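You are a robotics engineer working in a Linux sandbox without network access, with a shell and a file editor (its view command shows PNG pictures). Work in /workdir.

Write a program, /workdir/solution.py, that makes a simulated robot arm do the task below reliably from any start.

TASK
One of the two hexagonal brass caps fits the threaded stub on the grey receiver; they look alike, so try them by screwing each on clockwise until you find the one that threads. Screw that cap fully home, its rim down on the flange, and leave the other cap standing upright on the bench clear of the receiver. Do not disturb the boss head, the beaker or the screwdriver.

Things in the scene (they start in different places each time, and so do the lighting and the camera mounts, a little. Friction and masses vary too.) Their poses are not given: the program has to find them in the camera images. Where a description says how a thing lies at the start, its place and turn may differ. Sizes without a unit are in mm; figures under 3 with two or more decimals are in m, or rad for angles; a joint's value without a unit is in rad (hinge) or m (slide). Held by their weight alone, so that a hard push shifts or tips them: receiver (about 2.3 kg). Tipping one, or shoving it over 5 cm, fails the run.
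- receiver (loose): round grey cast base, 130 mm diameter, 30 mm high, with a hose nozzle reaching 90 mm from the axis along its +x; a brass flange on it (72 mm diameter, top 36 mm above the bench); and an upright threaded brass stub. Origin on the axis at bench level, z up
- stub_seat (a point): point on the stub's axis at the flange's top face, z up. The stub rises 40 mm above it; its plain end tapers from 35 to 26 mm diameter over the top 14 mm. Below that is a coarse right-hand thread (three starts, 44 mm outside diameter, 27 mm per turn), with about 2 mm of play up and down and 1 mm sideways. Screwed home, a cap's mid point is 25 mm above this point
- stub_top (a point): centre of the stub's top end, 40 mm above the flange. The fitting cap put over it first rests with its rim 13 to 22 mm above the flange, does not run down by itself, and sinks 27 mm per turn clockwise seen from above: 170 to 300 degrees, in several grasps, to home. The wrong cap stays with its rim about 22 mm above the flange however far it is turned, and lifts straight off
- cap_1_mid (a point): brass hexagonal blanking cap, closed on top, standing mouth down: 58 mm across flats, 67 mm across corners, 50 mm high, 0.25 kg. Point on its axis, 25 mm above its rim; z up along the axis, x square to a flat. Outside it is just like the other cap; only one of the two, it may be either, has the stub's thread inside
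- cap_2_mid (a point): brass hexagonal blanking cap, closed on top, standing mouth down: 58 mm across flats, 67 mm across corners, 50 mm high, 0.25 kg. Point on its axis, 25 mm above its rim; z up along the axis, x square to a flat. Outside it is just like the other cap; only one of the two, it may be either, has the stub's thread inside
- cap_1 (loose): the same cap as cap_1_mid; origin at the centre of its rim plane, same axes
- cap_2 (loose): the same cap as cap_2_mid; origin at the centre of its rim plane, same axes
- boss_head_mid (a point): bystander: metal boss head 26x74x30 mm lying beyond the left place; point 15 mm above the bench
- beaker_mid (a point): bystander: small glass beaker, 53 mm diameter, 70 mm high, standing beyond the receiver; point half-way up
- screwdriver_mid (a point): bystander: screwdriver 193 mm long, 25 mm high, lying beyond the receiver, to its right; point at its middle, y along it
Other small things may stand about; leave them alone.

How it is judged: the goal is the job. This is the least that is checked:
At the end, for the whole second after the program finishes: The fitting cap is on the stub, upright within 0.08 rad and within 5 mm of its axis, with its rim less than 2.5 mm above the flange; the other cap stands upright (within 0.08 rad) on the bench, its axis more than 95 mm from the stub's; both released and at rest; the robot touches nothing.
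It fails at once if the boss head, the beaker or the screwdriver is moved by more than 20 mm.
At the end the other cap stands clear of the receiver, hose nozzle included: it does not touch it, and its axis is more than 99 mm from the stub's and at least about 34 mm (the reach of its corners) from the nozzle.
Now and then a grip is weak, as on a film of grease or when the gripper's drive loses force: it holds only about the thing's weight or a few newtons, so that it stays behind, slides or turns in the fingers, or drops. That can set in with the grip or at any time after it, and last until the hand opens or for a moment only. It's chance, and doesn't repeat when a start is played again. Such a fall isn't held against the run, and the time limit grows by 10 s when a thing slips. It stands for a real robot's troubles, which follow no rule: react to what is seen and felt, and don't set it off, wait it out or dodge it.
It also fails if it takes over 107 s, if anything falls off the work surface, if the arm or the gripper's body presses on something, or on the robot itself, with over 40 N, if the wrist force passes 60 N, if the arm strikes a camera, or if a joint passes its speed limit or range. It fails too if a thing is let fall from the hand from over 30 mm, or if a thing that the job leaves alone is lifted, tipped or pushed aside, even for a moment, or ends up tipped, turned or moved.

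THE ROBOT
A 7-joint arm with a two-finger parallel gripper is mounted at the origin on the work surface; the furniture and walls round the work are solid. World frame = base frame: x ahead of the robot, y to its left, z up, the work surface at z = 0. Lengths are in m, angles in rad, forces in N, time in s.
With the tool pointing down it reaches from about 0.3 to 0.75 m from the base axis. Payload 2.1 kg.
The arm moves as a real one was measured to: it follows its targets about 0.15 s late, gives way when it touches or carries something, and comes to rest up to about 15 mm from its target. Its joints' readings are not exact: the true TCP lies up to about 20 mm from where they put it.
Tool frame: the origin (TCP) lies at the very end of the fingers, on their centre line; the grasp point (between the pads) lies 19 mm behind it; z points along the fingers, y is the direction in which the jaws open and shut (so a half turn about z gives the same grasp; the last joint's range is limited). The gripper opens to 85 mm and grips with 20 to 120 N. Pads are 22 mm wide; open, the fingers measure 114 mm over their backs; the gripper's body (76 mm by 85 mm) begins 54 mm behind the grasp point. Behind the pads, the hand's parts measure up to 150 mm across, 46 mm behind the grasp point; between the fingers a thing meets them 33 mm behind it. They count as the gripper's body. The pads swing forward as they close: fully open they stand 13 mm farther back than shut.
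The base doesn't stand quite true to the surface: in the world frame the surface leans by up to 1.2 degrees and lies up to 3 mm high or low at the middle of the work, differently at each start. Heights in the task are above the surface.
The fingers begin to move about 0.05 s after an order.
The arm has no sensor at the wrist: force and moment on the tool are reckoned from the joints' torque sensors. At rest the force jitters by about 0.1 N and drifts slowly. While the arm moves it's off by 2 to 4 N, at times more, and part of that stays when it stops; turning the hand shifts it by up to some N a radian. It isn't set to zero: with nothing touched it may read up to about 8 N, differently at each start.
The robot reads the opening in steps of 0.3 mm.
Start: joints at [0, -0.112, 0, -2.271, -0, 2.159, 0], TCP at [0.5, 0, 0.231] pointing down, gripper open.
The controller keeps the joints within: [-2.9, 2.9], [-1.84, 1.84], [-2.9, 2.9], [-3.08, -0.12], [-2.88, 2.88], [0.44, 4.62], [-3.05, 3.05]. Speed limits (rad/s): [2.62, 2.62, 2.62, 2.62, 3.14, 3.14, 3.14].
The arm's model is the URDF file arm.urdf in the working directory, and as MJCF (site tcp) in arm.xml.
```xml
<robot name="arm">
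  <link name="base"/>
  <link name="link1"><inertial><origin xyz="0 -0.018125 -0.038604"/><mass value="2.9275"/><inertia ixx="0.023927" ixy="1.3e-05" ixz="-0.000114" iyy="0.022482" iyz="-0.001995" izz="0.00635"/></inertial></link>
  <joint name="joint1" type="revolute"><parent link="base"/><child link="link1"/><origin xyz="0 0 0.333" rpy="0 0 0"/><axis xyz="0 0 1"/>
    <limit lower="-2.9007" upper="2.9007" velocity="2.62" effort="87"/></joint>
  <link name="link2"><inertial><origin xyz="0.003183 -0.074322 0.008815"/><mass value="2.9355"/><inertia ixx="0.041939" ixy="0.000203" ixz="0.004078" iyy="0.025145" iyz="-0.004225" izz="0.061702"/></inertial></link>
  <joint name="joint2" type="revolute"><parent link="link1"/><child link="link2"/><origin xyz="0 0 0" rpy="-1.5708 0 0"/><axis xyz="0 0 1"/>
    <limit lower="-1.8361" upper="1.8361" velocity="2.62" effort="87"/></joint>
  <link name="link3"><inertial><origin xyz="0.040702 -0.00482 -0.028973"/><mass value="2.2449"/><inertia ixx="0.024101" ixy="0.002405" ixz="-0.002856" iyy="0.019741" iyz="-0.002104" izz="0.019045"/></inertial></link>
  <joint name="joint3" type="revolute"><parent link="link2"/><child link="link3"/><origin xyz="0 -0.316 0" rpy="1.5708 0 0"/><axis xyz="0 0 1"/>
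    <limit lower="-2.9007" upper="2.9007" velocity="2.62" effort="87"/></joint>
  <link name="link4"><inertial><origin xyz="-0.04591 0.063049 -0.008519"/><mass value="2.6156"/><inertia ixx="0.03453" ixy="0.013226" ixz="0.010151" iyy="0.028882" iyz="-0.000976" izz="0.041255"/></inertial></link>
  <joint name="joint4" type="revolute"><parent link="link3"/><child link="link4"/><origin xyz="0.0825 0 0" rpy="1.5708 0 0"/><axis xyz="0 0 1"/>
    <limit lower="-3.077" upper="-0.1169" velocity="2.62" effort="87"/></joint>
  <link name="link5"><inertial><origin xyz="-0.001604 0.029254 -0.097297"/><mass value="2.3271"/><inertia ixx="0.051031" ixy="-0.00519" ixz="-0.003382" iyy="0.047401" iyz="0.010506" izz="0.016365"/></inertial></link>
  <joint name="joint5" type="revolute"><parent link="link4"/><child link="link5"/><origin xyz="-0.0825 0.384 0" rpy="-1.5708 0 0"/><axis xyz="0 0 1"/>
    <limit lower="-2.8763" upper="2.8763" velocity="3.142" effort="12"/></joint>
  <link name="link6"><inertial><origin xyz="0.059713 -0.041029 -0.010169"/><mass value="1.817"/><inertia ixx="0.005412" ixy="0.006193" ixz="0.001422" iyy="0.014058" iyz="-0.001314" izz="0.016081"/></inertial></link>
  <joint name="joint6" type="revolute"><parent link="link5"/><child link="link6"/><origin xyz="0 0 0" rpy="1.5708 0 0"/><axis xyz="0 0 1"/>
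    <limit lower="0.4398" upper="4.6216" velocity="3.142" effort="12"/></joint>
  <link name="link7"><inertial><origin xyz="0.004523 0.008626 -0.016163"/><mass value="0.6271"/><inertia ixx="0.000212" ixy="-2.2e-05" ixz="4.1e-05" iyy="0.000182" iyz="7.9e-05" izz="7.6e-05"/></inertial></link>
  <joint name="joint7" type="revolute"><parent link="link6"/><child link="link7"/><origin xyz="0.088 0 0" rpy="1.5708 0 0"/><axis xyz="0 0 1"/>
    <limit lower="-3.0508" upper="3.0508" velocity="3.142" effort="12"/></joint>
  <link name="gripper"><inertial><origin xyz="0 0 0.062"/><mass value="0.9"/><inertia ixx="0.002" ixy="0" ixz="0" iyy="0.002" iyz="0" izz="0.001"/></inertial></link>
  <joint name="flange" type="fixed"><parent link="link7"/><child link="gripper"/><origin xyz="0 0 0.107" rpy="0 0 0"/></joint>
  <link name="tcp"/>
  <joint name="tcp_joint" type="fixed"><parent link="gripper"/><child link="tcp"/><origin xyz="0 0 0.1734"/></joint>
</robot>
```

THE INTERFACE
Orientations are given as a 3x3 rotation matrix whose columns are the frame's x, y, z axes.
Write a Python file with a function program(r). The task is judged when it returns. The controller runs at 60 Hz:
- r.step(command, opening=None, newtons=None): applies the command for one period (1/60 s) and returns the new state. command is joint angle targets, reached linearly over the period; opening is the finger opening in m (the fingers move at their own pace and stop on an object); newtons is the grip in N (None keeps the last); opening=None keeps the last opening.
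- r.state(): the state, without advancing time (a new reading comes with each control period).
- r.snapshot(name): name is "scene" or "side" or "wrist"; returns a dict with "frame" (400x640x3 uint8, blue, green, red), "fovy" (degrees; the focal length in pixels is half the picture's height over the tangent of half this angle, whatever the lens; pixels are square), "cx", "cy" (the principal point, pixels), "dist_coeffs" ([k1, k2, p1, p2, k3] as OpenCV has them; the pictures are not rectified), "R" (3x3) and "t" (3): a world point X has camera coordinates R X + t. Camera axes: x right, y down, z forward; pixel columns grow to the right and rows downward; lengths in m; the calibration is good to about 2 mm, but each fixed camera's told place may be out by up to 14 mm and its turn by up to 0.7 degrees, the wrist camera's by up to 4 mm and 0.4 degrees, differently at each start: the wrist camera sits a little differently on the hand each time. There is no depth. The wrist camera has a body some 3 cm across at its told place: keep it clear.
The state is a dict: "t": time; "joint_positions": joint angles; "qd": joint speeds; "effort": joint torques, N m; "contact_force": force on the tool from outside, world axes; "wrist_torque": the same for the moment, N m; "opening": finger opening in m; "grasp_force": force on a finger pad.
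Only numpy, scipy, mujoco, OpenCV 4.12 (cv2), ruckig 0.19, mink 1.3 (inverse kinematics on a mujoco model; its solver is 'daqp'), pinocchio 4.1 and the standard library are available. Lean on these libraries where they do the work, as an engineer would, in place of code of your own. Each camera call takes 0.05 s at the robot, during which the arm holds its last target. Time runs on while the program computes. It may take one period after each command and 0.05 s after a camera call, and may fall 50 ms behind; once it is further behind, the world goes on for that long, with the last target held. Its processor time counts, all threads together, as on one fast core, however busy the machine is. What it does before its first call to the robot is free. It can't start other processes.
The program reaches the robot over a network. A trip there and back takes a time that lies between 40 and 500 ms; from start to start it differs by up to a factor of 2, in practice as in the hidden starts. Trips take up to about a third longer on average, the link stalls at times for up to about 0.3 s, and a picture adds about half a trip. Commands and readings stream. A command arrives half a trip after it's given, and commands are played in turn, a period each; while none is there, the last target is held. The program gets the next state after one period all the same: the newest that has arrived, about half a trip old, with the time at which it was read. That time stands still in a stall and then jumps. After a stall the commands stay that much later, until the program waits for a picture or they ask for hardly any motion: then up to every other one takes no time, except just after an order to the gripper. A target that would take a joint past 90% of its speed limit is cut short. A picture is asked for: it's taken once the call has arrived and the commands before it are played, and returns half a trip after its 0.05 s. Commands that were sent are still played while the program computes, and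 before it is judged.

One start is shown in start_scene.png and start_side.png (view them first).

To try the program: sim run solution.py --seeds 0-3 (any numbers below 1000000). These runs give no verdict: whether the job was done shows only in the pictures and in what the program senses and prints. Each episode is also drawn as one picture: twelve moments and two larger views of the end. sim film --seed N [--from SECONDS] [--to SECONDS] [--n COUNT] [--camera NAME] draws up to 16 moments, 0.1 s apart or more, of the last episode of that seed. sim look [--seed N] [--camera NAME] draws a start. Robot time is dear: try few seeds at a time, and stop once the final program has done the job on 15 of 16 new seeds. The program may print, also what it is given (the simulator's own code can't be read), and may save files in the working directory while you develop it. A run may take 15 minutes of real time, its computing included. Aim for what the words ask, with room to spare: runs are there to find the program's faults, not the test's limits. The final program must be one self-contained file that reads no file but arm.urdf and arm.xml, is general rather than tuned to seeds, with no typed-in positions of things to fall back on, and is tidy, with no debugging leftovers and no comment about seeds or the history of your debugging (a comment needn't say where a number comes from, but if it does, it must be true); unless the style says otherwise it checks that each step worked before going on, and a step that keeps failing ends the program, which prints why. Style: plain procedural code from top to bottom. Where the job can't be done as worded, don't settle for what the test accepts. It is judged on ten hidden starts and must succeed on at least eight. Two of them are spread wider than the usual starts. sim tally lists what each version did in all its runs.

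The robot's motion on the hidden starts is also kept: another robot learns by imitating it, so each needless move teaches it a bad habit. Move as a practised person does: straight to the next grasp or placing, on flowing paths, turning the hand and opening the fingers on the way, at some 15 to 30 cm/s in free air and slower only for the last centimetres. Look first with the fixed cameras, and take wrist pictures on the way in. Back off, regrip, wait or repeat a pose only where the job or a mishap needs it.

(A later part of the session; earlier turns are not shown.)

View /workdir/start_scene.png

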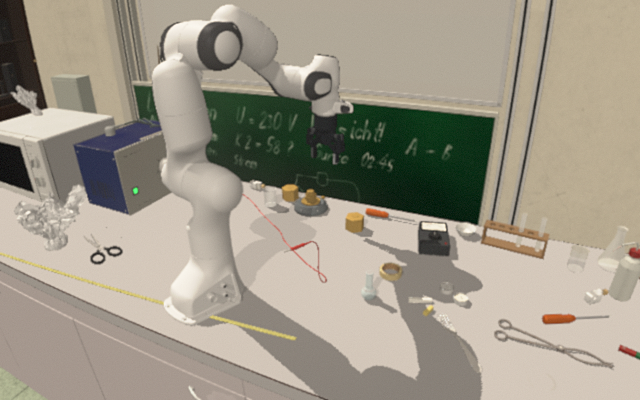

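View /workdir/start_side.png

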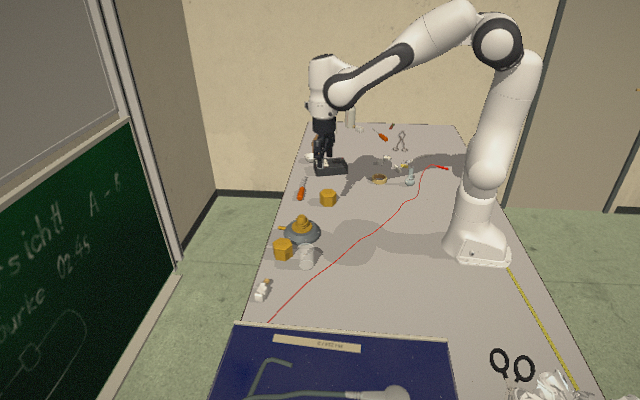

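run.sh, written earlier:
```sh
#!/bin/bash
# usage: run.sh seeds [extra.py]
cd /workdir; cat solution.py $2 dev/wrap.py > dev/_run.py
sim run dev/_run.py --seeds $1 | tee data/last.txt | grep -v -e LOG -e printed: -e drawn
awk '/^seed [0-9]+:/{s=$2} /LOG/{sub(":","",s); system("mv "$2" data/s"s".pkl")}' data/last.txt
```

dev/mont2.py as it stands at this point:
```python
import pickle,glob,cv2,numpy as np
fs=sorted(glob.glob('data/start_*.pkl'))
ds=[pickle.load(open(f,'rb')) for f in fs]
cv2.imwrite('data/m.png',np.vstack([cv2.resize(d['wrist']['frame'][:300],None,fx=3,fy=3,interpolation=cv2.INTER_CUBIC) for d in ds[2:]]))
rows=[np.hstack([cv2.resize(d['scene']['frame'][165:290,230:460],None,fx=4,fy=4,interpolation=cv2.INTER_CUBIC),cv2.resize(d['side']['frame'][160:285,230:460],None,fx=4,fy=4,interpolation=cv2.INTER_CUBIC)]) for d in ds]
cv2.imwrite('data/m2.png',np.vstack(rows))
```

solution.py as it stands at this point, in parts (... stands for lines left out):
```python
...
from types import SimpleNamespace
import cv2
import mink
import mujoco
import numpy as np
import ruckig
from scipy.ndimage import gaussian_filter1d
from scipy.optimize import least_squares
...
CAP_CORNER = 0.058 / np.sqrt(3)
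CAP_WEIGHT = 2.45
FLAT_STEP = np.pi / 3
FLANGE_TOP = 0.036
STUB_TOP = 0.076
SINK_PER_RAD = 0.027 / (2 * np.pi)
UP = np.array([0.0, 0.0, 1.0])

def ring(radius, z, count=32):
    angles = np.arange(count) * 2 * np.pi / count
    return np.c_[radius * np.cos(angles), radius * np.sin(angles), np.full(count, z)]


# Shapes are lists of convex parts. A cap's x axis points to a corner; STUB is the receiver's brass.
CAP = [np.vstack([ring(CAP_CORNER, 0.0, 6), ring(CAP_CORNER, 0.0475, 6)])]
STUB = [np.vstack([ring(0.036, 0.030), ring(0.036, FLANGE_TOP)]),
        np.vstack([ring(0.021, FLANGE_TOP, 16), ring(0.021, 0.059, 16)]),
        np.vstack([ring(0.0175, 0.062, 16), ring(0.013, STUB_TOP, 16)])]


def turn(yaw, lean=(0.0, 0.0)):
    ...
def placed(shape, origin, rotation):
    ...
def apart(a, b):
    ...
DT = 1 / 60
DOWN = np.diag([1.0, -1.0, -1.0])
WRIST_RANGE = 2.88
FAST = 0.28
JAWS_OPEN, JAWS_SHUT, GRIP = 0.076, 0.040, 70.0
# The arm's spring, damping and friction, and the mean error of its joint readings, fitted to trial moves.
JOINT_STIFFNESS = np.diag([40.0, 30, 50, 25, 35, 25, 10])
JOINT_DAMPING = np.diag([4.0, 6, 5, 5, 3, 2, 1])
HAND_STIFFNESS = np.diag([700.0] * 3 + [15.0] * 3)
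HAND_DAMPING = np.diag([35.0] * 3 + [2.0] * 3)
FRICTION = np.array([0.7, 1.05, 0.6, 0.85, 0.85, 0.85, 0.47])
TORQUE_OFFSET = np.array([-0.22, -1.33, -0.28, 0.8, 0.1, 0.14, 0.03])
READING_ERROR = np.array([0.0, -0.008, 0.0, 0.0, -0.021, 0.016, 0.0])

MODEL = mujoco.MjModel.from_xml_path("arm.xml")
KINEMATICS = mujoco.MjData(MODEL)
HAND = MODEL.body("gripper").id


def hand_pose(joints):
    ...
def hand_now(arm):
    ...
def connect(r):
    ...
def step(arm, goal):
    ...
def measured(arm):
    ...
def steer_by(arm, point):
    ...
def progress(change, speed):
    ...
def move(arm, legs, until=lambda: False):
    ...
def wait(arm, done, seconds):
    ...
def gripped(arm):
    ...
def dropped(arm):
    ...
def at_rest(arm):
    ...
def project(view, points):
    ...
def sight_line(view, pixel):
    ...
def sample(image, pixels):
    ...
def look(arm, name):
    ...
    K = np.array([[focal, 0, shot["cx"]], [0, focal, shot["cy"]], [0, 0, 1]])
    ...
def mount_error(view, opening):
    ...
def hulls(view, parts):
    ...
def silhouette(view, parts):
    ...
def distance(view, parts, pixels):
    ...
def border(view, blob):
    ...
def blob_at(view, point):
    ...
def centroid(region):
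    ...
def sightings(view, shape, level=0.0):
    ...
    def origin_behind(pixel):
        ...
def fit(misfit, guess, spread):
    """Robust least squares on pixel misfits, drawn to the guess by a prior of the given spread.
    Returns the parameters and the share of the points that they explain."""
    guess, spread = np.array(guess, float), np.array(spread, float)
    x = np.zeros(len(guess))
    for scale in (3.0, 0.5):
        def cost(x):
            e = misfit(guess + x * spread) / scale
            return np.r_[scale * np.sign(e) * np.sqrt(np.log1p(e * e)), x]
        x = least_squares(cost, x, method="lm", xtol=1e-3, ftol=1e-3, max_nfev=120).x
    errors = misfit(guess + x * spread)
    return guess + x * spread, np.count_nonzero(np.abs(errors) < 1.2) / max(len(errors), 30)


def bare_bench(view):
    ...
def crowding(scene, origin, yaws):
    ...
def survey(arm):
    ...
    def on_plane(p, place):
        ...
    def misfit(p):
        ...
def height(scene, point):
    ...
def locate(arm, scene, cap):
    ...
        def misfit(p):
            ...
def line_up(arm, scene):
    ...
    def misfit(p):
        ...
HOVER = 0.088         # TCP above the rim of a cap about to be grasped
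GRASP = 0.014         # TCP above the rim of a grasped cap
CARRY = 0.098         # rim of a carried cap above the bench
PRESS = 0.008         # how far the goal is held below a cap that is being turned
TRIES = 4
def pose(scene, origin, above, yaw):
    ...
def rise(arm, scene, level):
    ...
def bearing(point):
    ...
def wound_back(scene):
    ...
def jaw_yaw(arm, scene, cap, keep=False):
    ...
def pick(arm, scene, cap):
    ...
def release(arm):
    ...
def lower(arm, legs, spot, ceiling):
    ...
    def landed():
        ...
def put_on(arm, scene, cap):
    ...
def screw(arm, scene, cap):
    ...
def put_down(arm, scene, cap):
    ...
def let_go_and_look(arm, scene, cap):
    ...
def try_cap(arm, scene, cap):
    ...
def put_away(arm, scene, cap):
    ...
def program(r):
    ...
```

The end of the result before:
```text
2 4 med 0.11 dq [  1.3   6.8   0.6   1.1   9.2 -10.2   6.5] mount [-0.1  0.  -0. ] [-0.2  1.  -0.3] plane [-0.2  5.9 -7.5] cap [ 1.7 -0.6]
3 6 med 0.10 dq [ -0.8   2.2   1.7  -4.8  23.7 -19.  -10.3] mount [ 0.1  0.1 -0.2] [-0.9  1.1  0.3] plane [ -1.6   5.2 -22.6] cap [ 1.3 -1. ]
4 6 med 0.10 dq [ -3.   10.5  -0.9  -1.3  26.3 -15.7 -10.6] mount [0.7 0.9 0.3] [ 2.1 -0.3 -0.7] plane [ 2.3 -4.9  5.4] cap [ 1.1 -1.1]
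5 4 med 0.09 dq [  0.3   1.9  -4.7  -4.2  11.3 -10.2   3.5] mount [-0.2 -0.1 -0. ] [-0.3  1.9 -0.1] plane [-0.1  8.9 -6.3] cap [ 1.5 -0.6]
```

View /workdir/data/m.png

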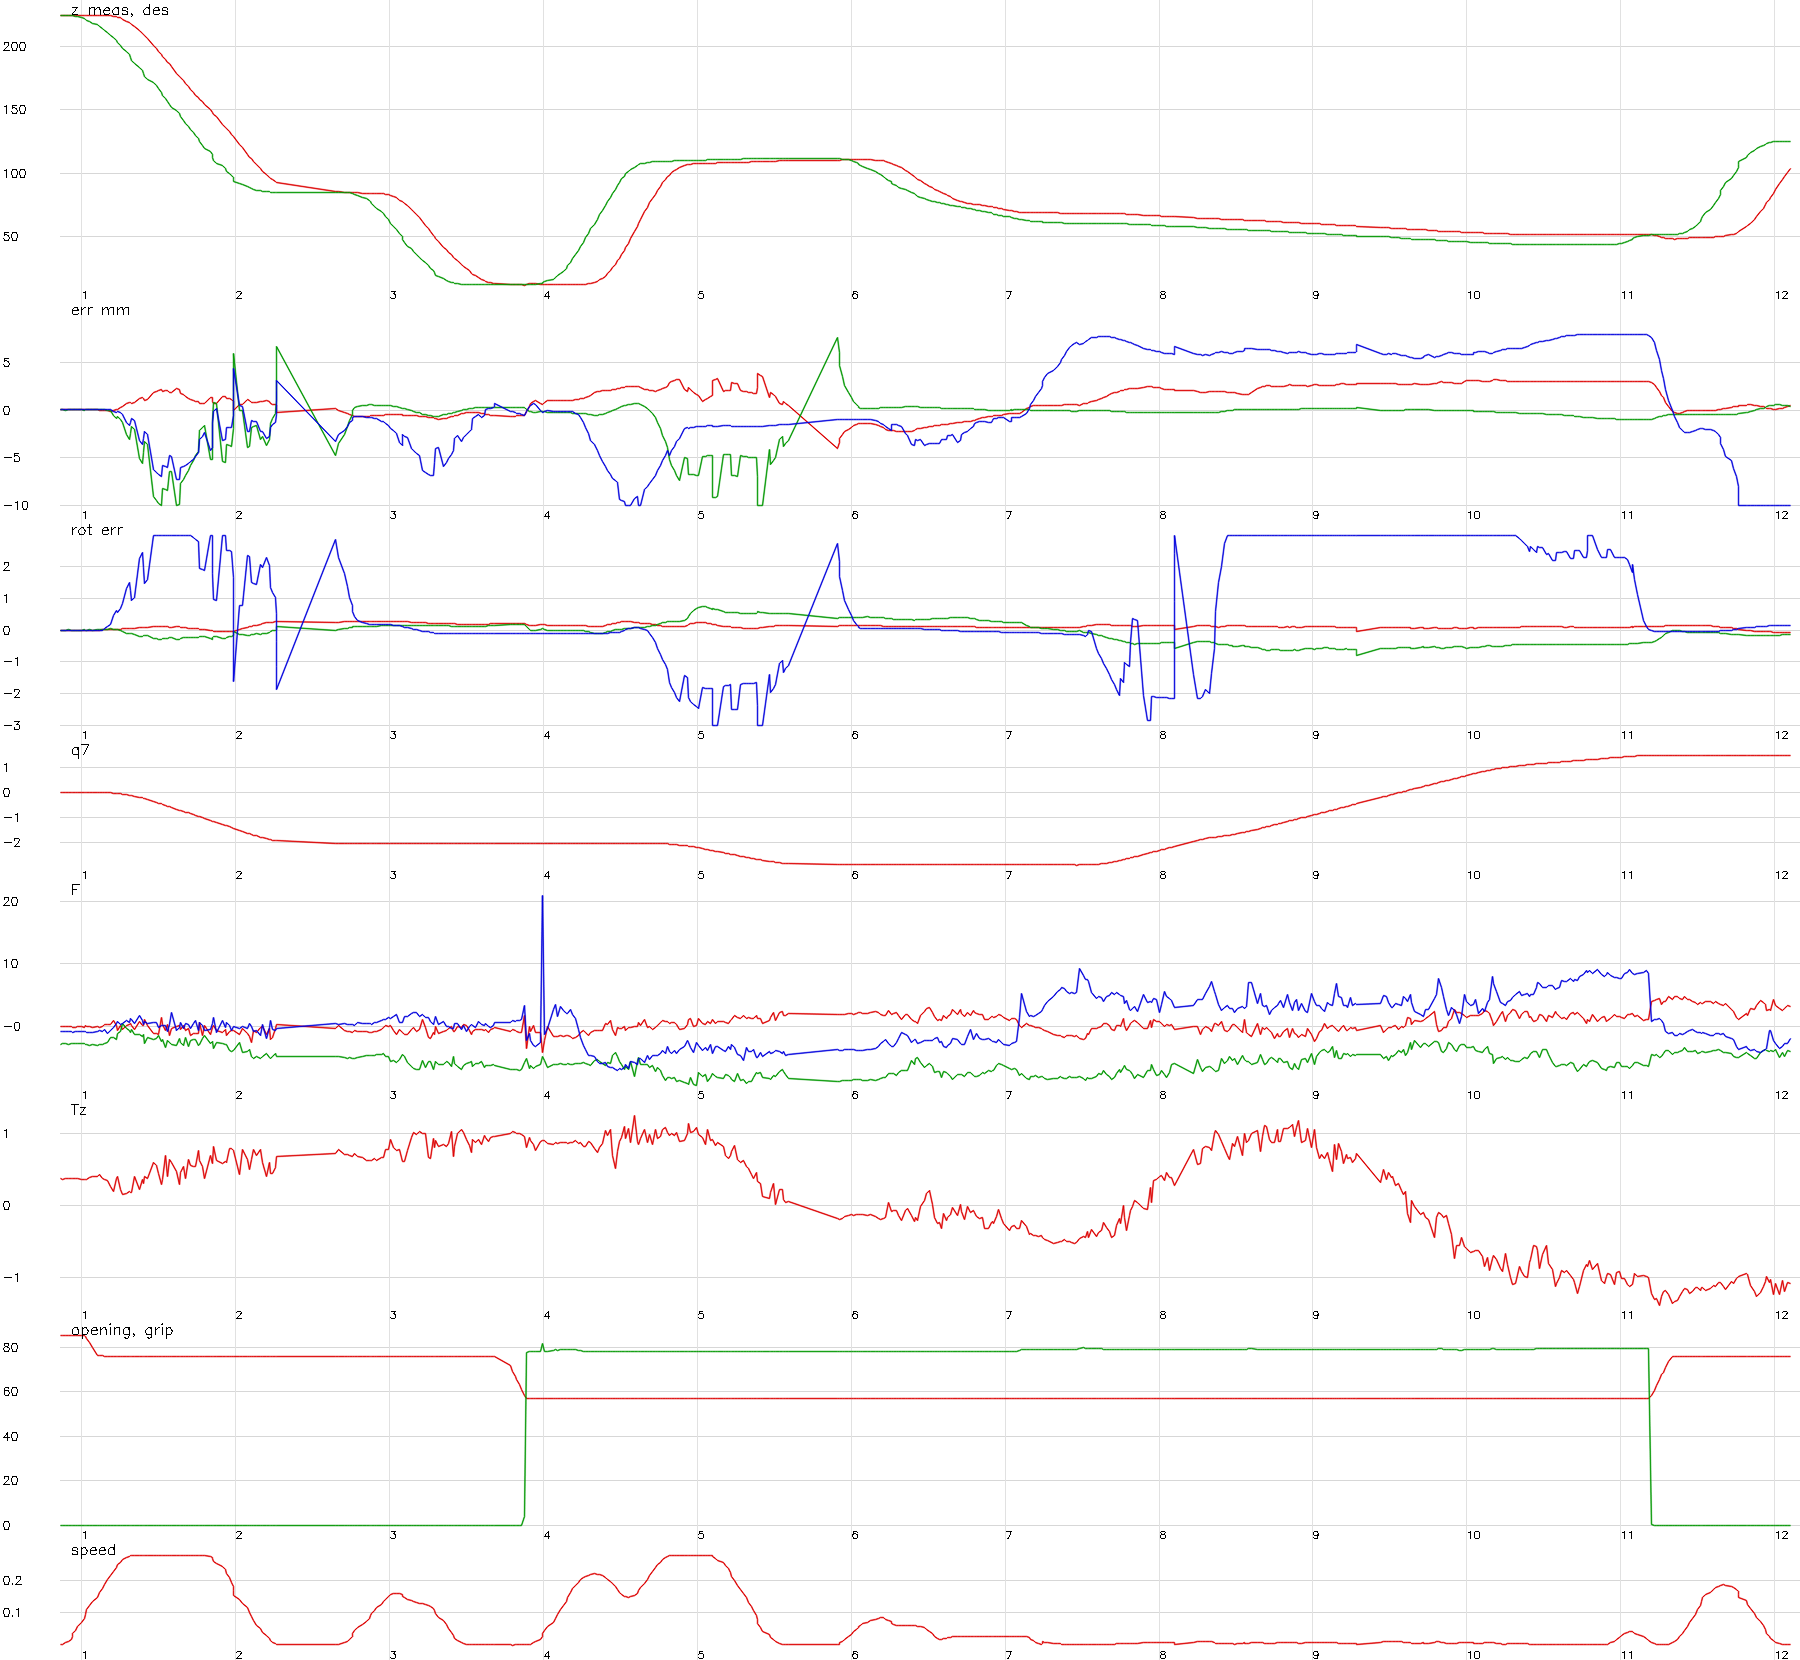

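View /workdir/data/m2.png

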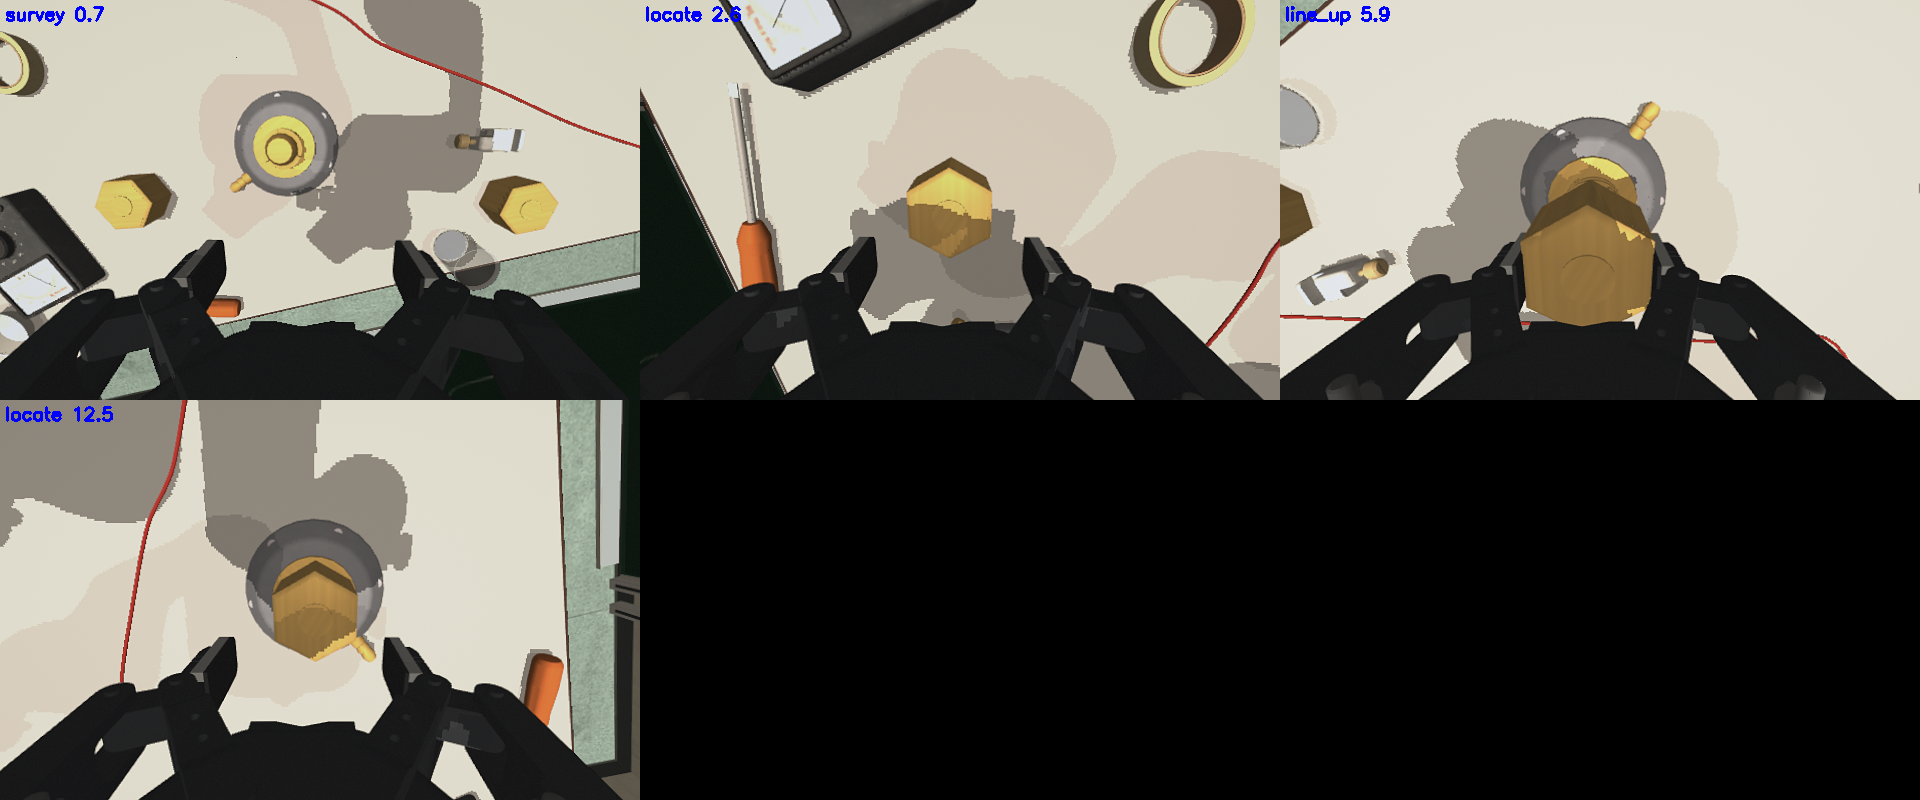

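```bash
cd /workdir; python3 - <<'E'
s=open('solution.py').read()
s=s.replace('ring(CAP_CORNER, 0.0, 6), ring(CAP_CORNER, 0.0475, 6)','ring(CAP_CORNER, 0.001, 6), ring(CAP_CORNER, 0.0487, 6)')
s=s.replace('[0.0, -0.008, 0.0, 0.0, -0.021, 0.016, 0.0]','[0.0, -0.007, 0.0, 0.0, -0.021, 0.016, 0.005]')
s=s.replace('''    Returns the parameters and the share of the points that they explain."""''','''    Returns the parameters and the share of the points near the outline that lie on it."""''')
s=s.replace('/ max(len(errors), 30)','/ max(np.count_nonzero(errors < 10), 50)')
open('solution.py','w').write(s)
E
cat > dev/drop.py <<'E'


# ---- fault injection: lets the first cap slide out at a random distance from the stub
import time as _t
_rng = np.random.default_rng(_t.time_ns())
_D = dict(at=_rng.uniform(0.012, 0.11), left=None, scene=None)
_survey, _step0 = survey, step
def survey(a):
    _D['scene'] = _survey(a); return _D['scene']
def step(arm, goal):
    if _D['left'] is None and arm.holding and apart(goal, _D['scene'].base) < _D['at']:
        _D['left'] = 14; print('INJECT at %.0f mm' % (1e3 * _D['at']), arm.state['t'])
    keep = arm.opening
    if _D['left']:
        _D['left'] -= 1; arm.opening = 0.0595
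    _step0(arm, goal); arm.opening = keep
E
cat dev/drop.py > dev/drop_only.py; cat >> dev/drop_only.py <<'E'
def let_go_and_look(arm, scene, cap):
    release(arm); wait(arm, lambda: False, 0.3)
    for n in ('wrist', 'side', 'scene'): look(arm, n)
    raise RuntimeError('test')
E
time dev/run.sh 6-13 dev/drop_only.py | grep -v -e survey -e locate -e grasp
python3 - <<'E'
import pickle,cv2,numpy as np
ims=[]
for s in range(6,14):
    try: pics=pickle.load(open('data/s%d.pkl'%s,'rb'))[1]
    except Exception as e: print(s,e); continue
    ims.append(np.hstack([pics[-3]['frame'],cv2.resize(pics[-2]['frame'][170:270,240:360],None,fx=4,fy=4,interpolation=cv2.INTER_CUBIC)]))
while len(ims)%2: ims.append(ims[0]*0)
cv2.imwrite('data/m.png',np.vstack([np.hstack(ims[i:i+2]) for i in range(0,len(ims),2)]))
E
```

View /workdir/data/m.png

```text
seed 6: ran (9.07 s, 0.11 s of it while the program computed)
  peaks (forces smoothed over 0.04 s; joint_speed as a share of its limit): {'wrist_N': 13.02, 'joint_speed': 0.58}
    INJECT at 70 mm 5.35
    Stopped: test.
seed 7: ran (8.37 s, 0.12 s of it while the program computed)
  peaks (forces smoothed over 0.04 s; joint_speed as a share of its limit): {'wrist_N': 13.15, 'joint_speed': 0.67}
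    INJECT at 56 mm 5.0667
    Stopped: test.
seed 8: ran (8.25 s, 0.09 s of it while the program computed)
  peaks (forces smoothed over 0.04 s; joint_speed as a share of its limit): {'wrist_N': 10.7, 'joint_speed': 0.74}
    INJECT at 66 mm 5.0167
    Stopped: test.
seed 9: ran (9.47 s, 0.11 s of it while the program computed)
  peaks (forces smoothed over 0.04 s; joint_speed as a share of its limit): {'wrist_N': 12.21, 'joint_speed': 0.68}
    INJECT at 76 mm 5.5917
    Stopped: test.
seed 10: ran (9.01 s, 0.08 s of it while the program computed)
  peaks (forces smoothed over 0.04 s; joint_speed as a share of its limit): {'wrist_N': 13.53, 'joint_speed': 0.7}
    INJECT at 70 mm 5.0833
    Stopped: test.
seed 11: ran (8.88 s, 0.09 s of it while the program computed)
  peaks (forces smoothed over 0.04 s; joint_speed as a share of its limit): {'wrist_N': 11.44, 'joint_speed': 0.55}
    INJECT at 99 mm 4.925
    Stopped: test.
seed 12: ran (9.87 s, 0.08 s of it while the program computed)
  peaks (forces smoothed over 0.04 s; joint_speed as a share of its limit): {'wrist_N': 12.63, 'joint_speed': 0.7}
    INJECT at 41 mm 6.1083
    Stopped: test.
seed 13: ran (8.0 s, 0.12 s of it while the program computed)
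  peaks (forces smoothed over 0.04 s; joint_speed as a share of its limit): {'wrist_N': 13.05, 'joint_speed': 0.73}
    INJECT at 65 mm 4.725
    Stopped: test.
8 run

real	2m16.503s
user	0m0.151s
sys	0m0.111s
```

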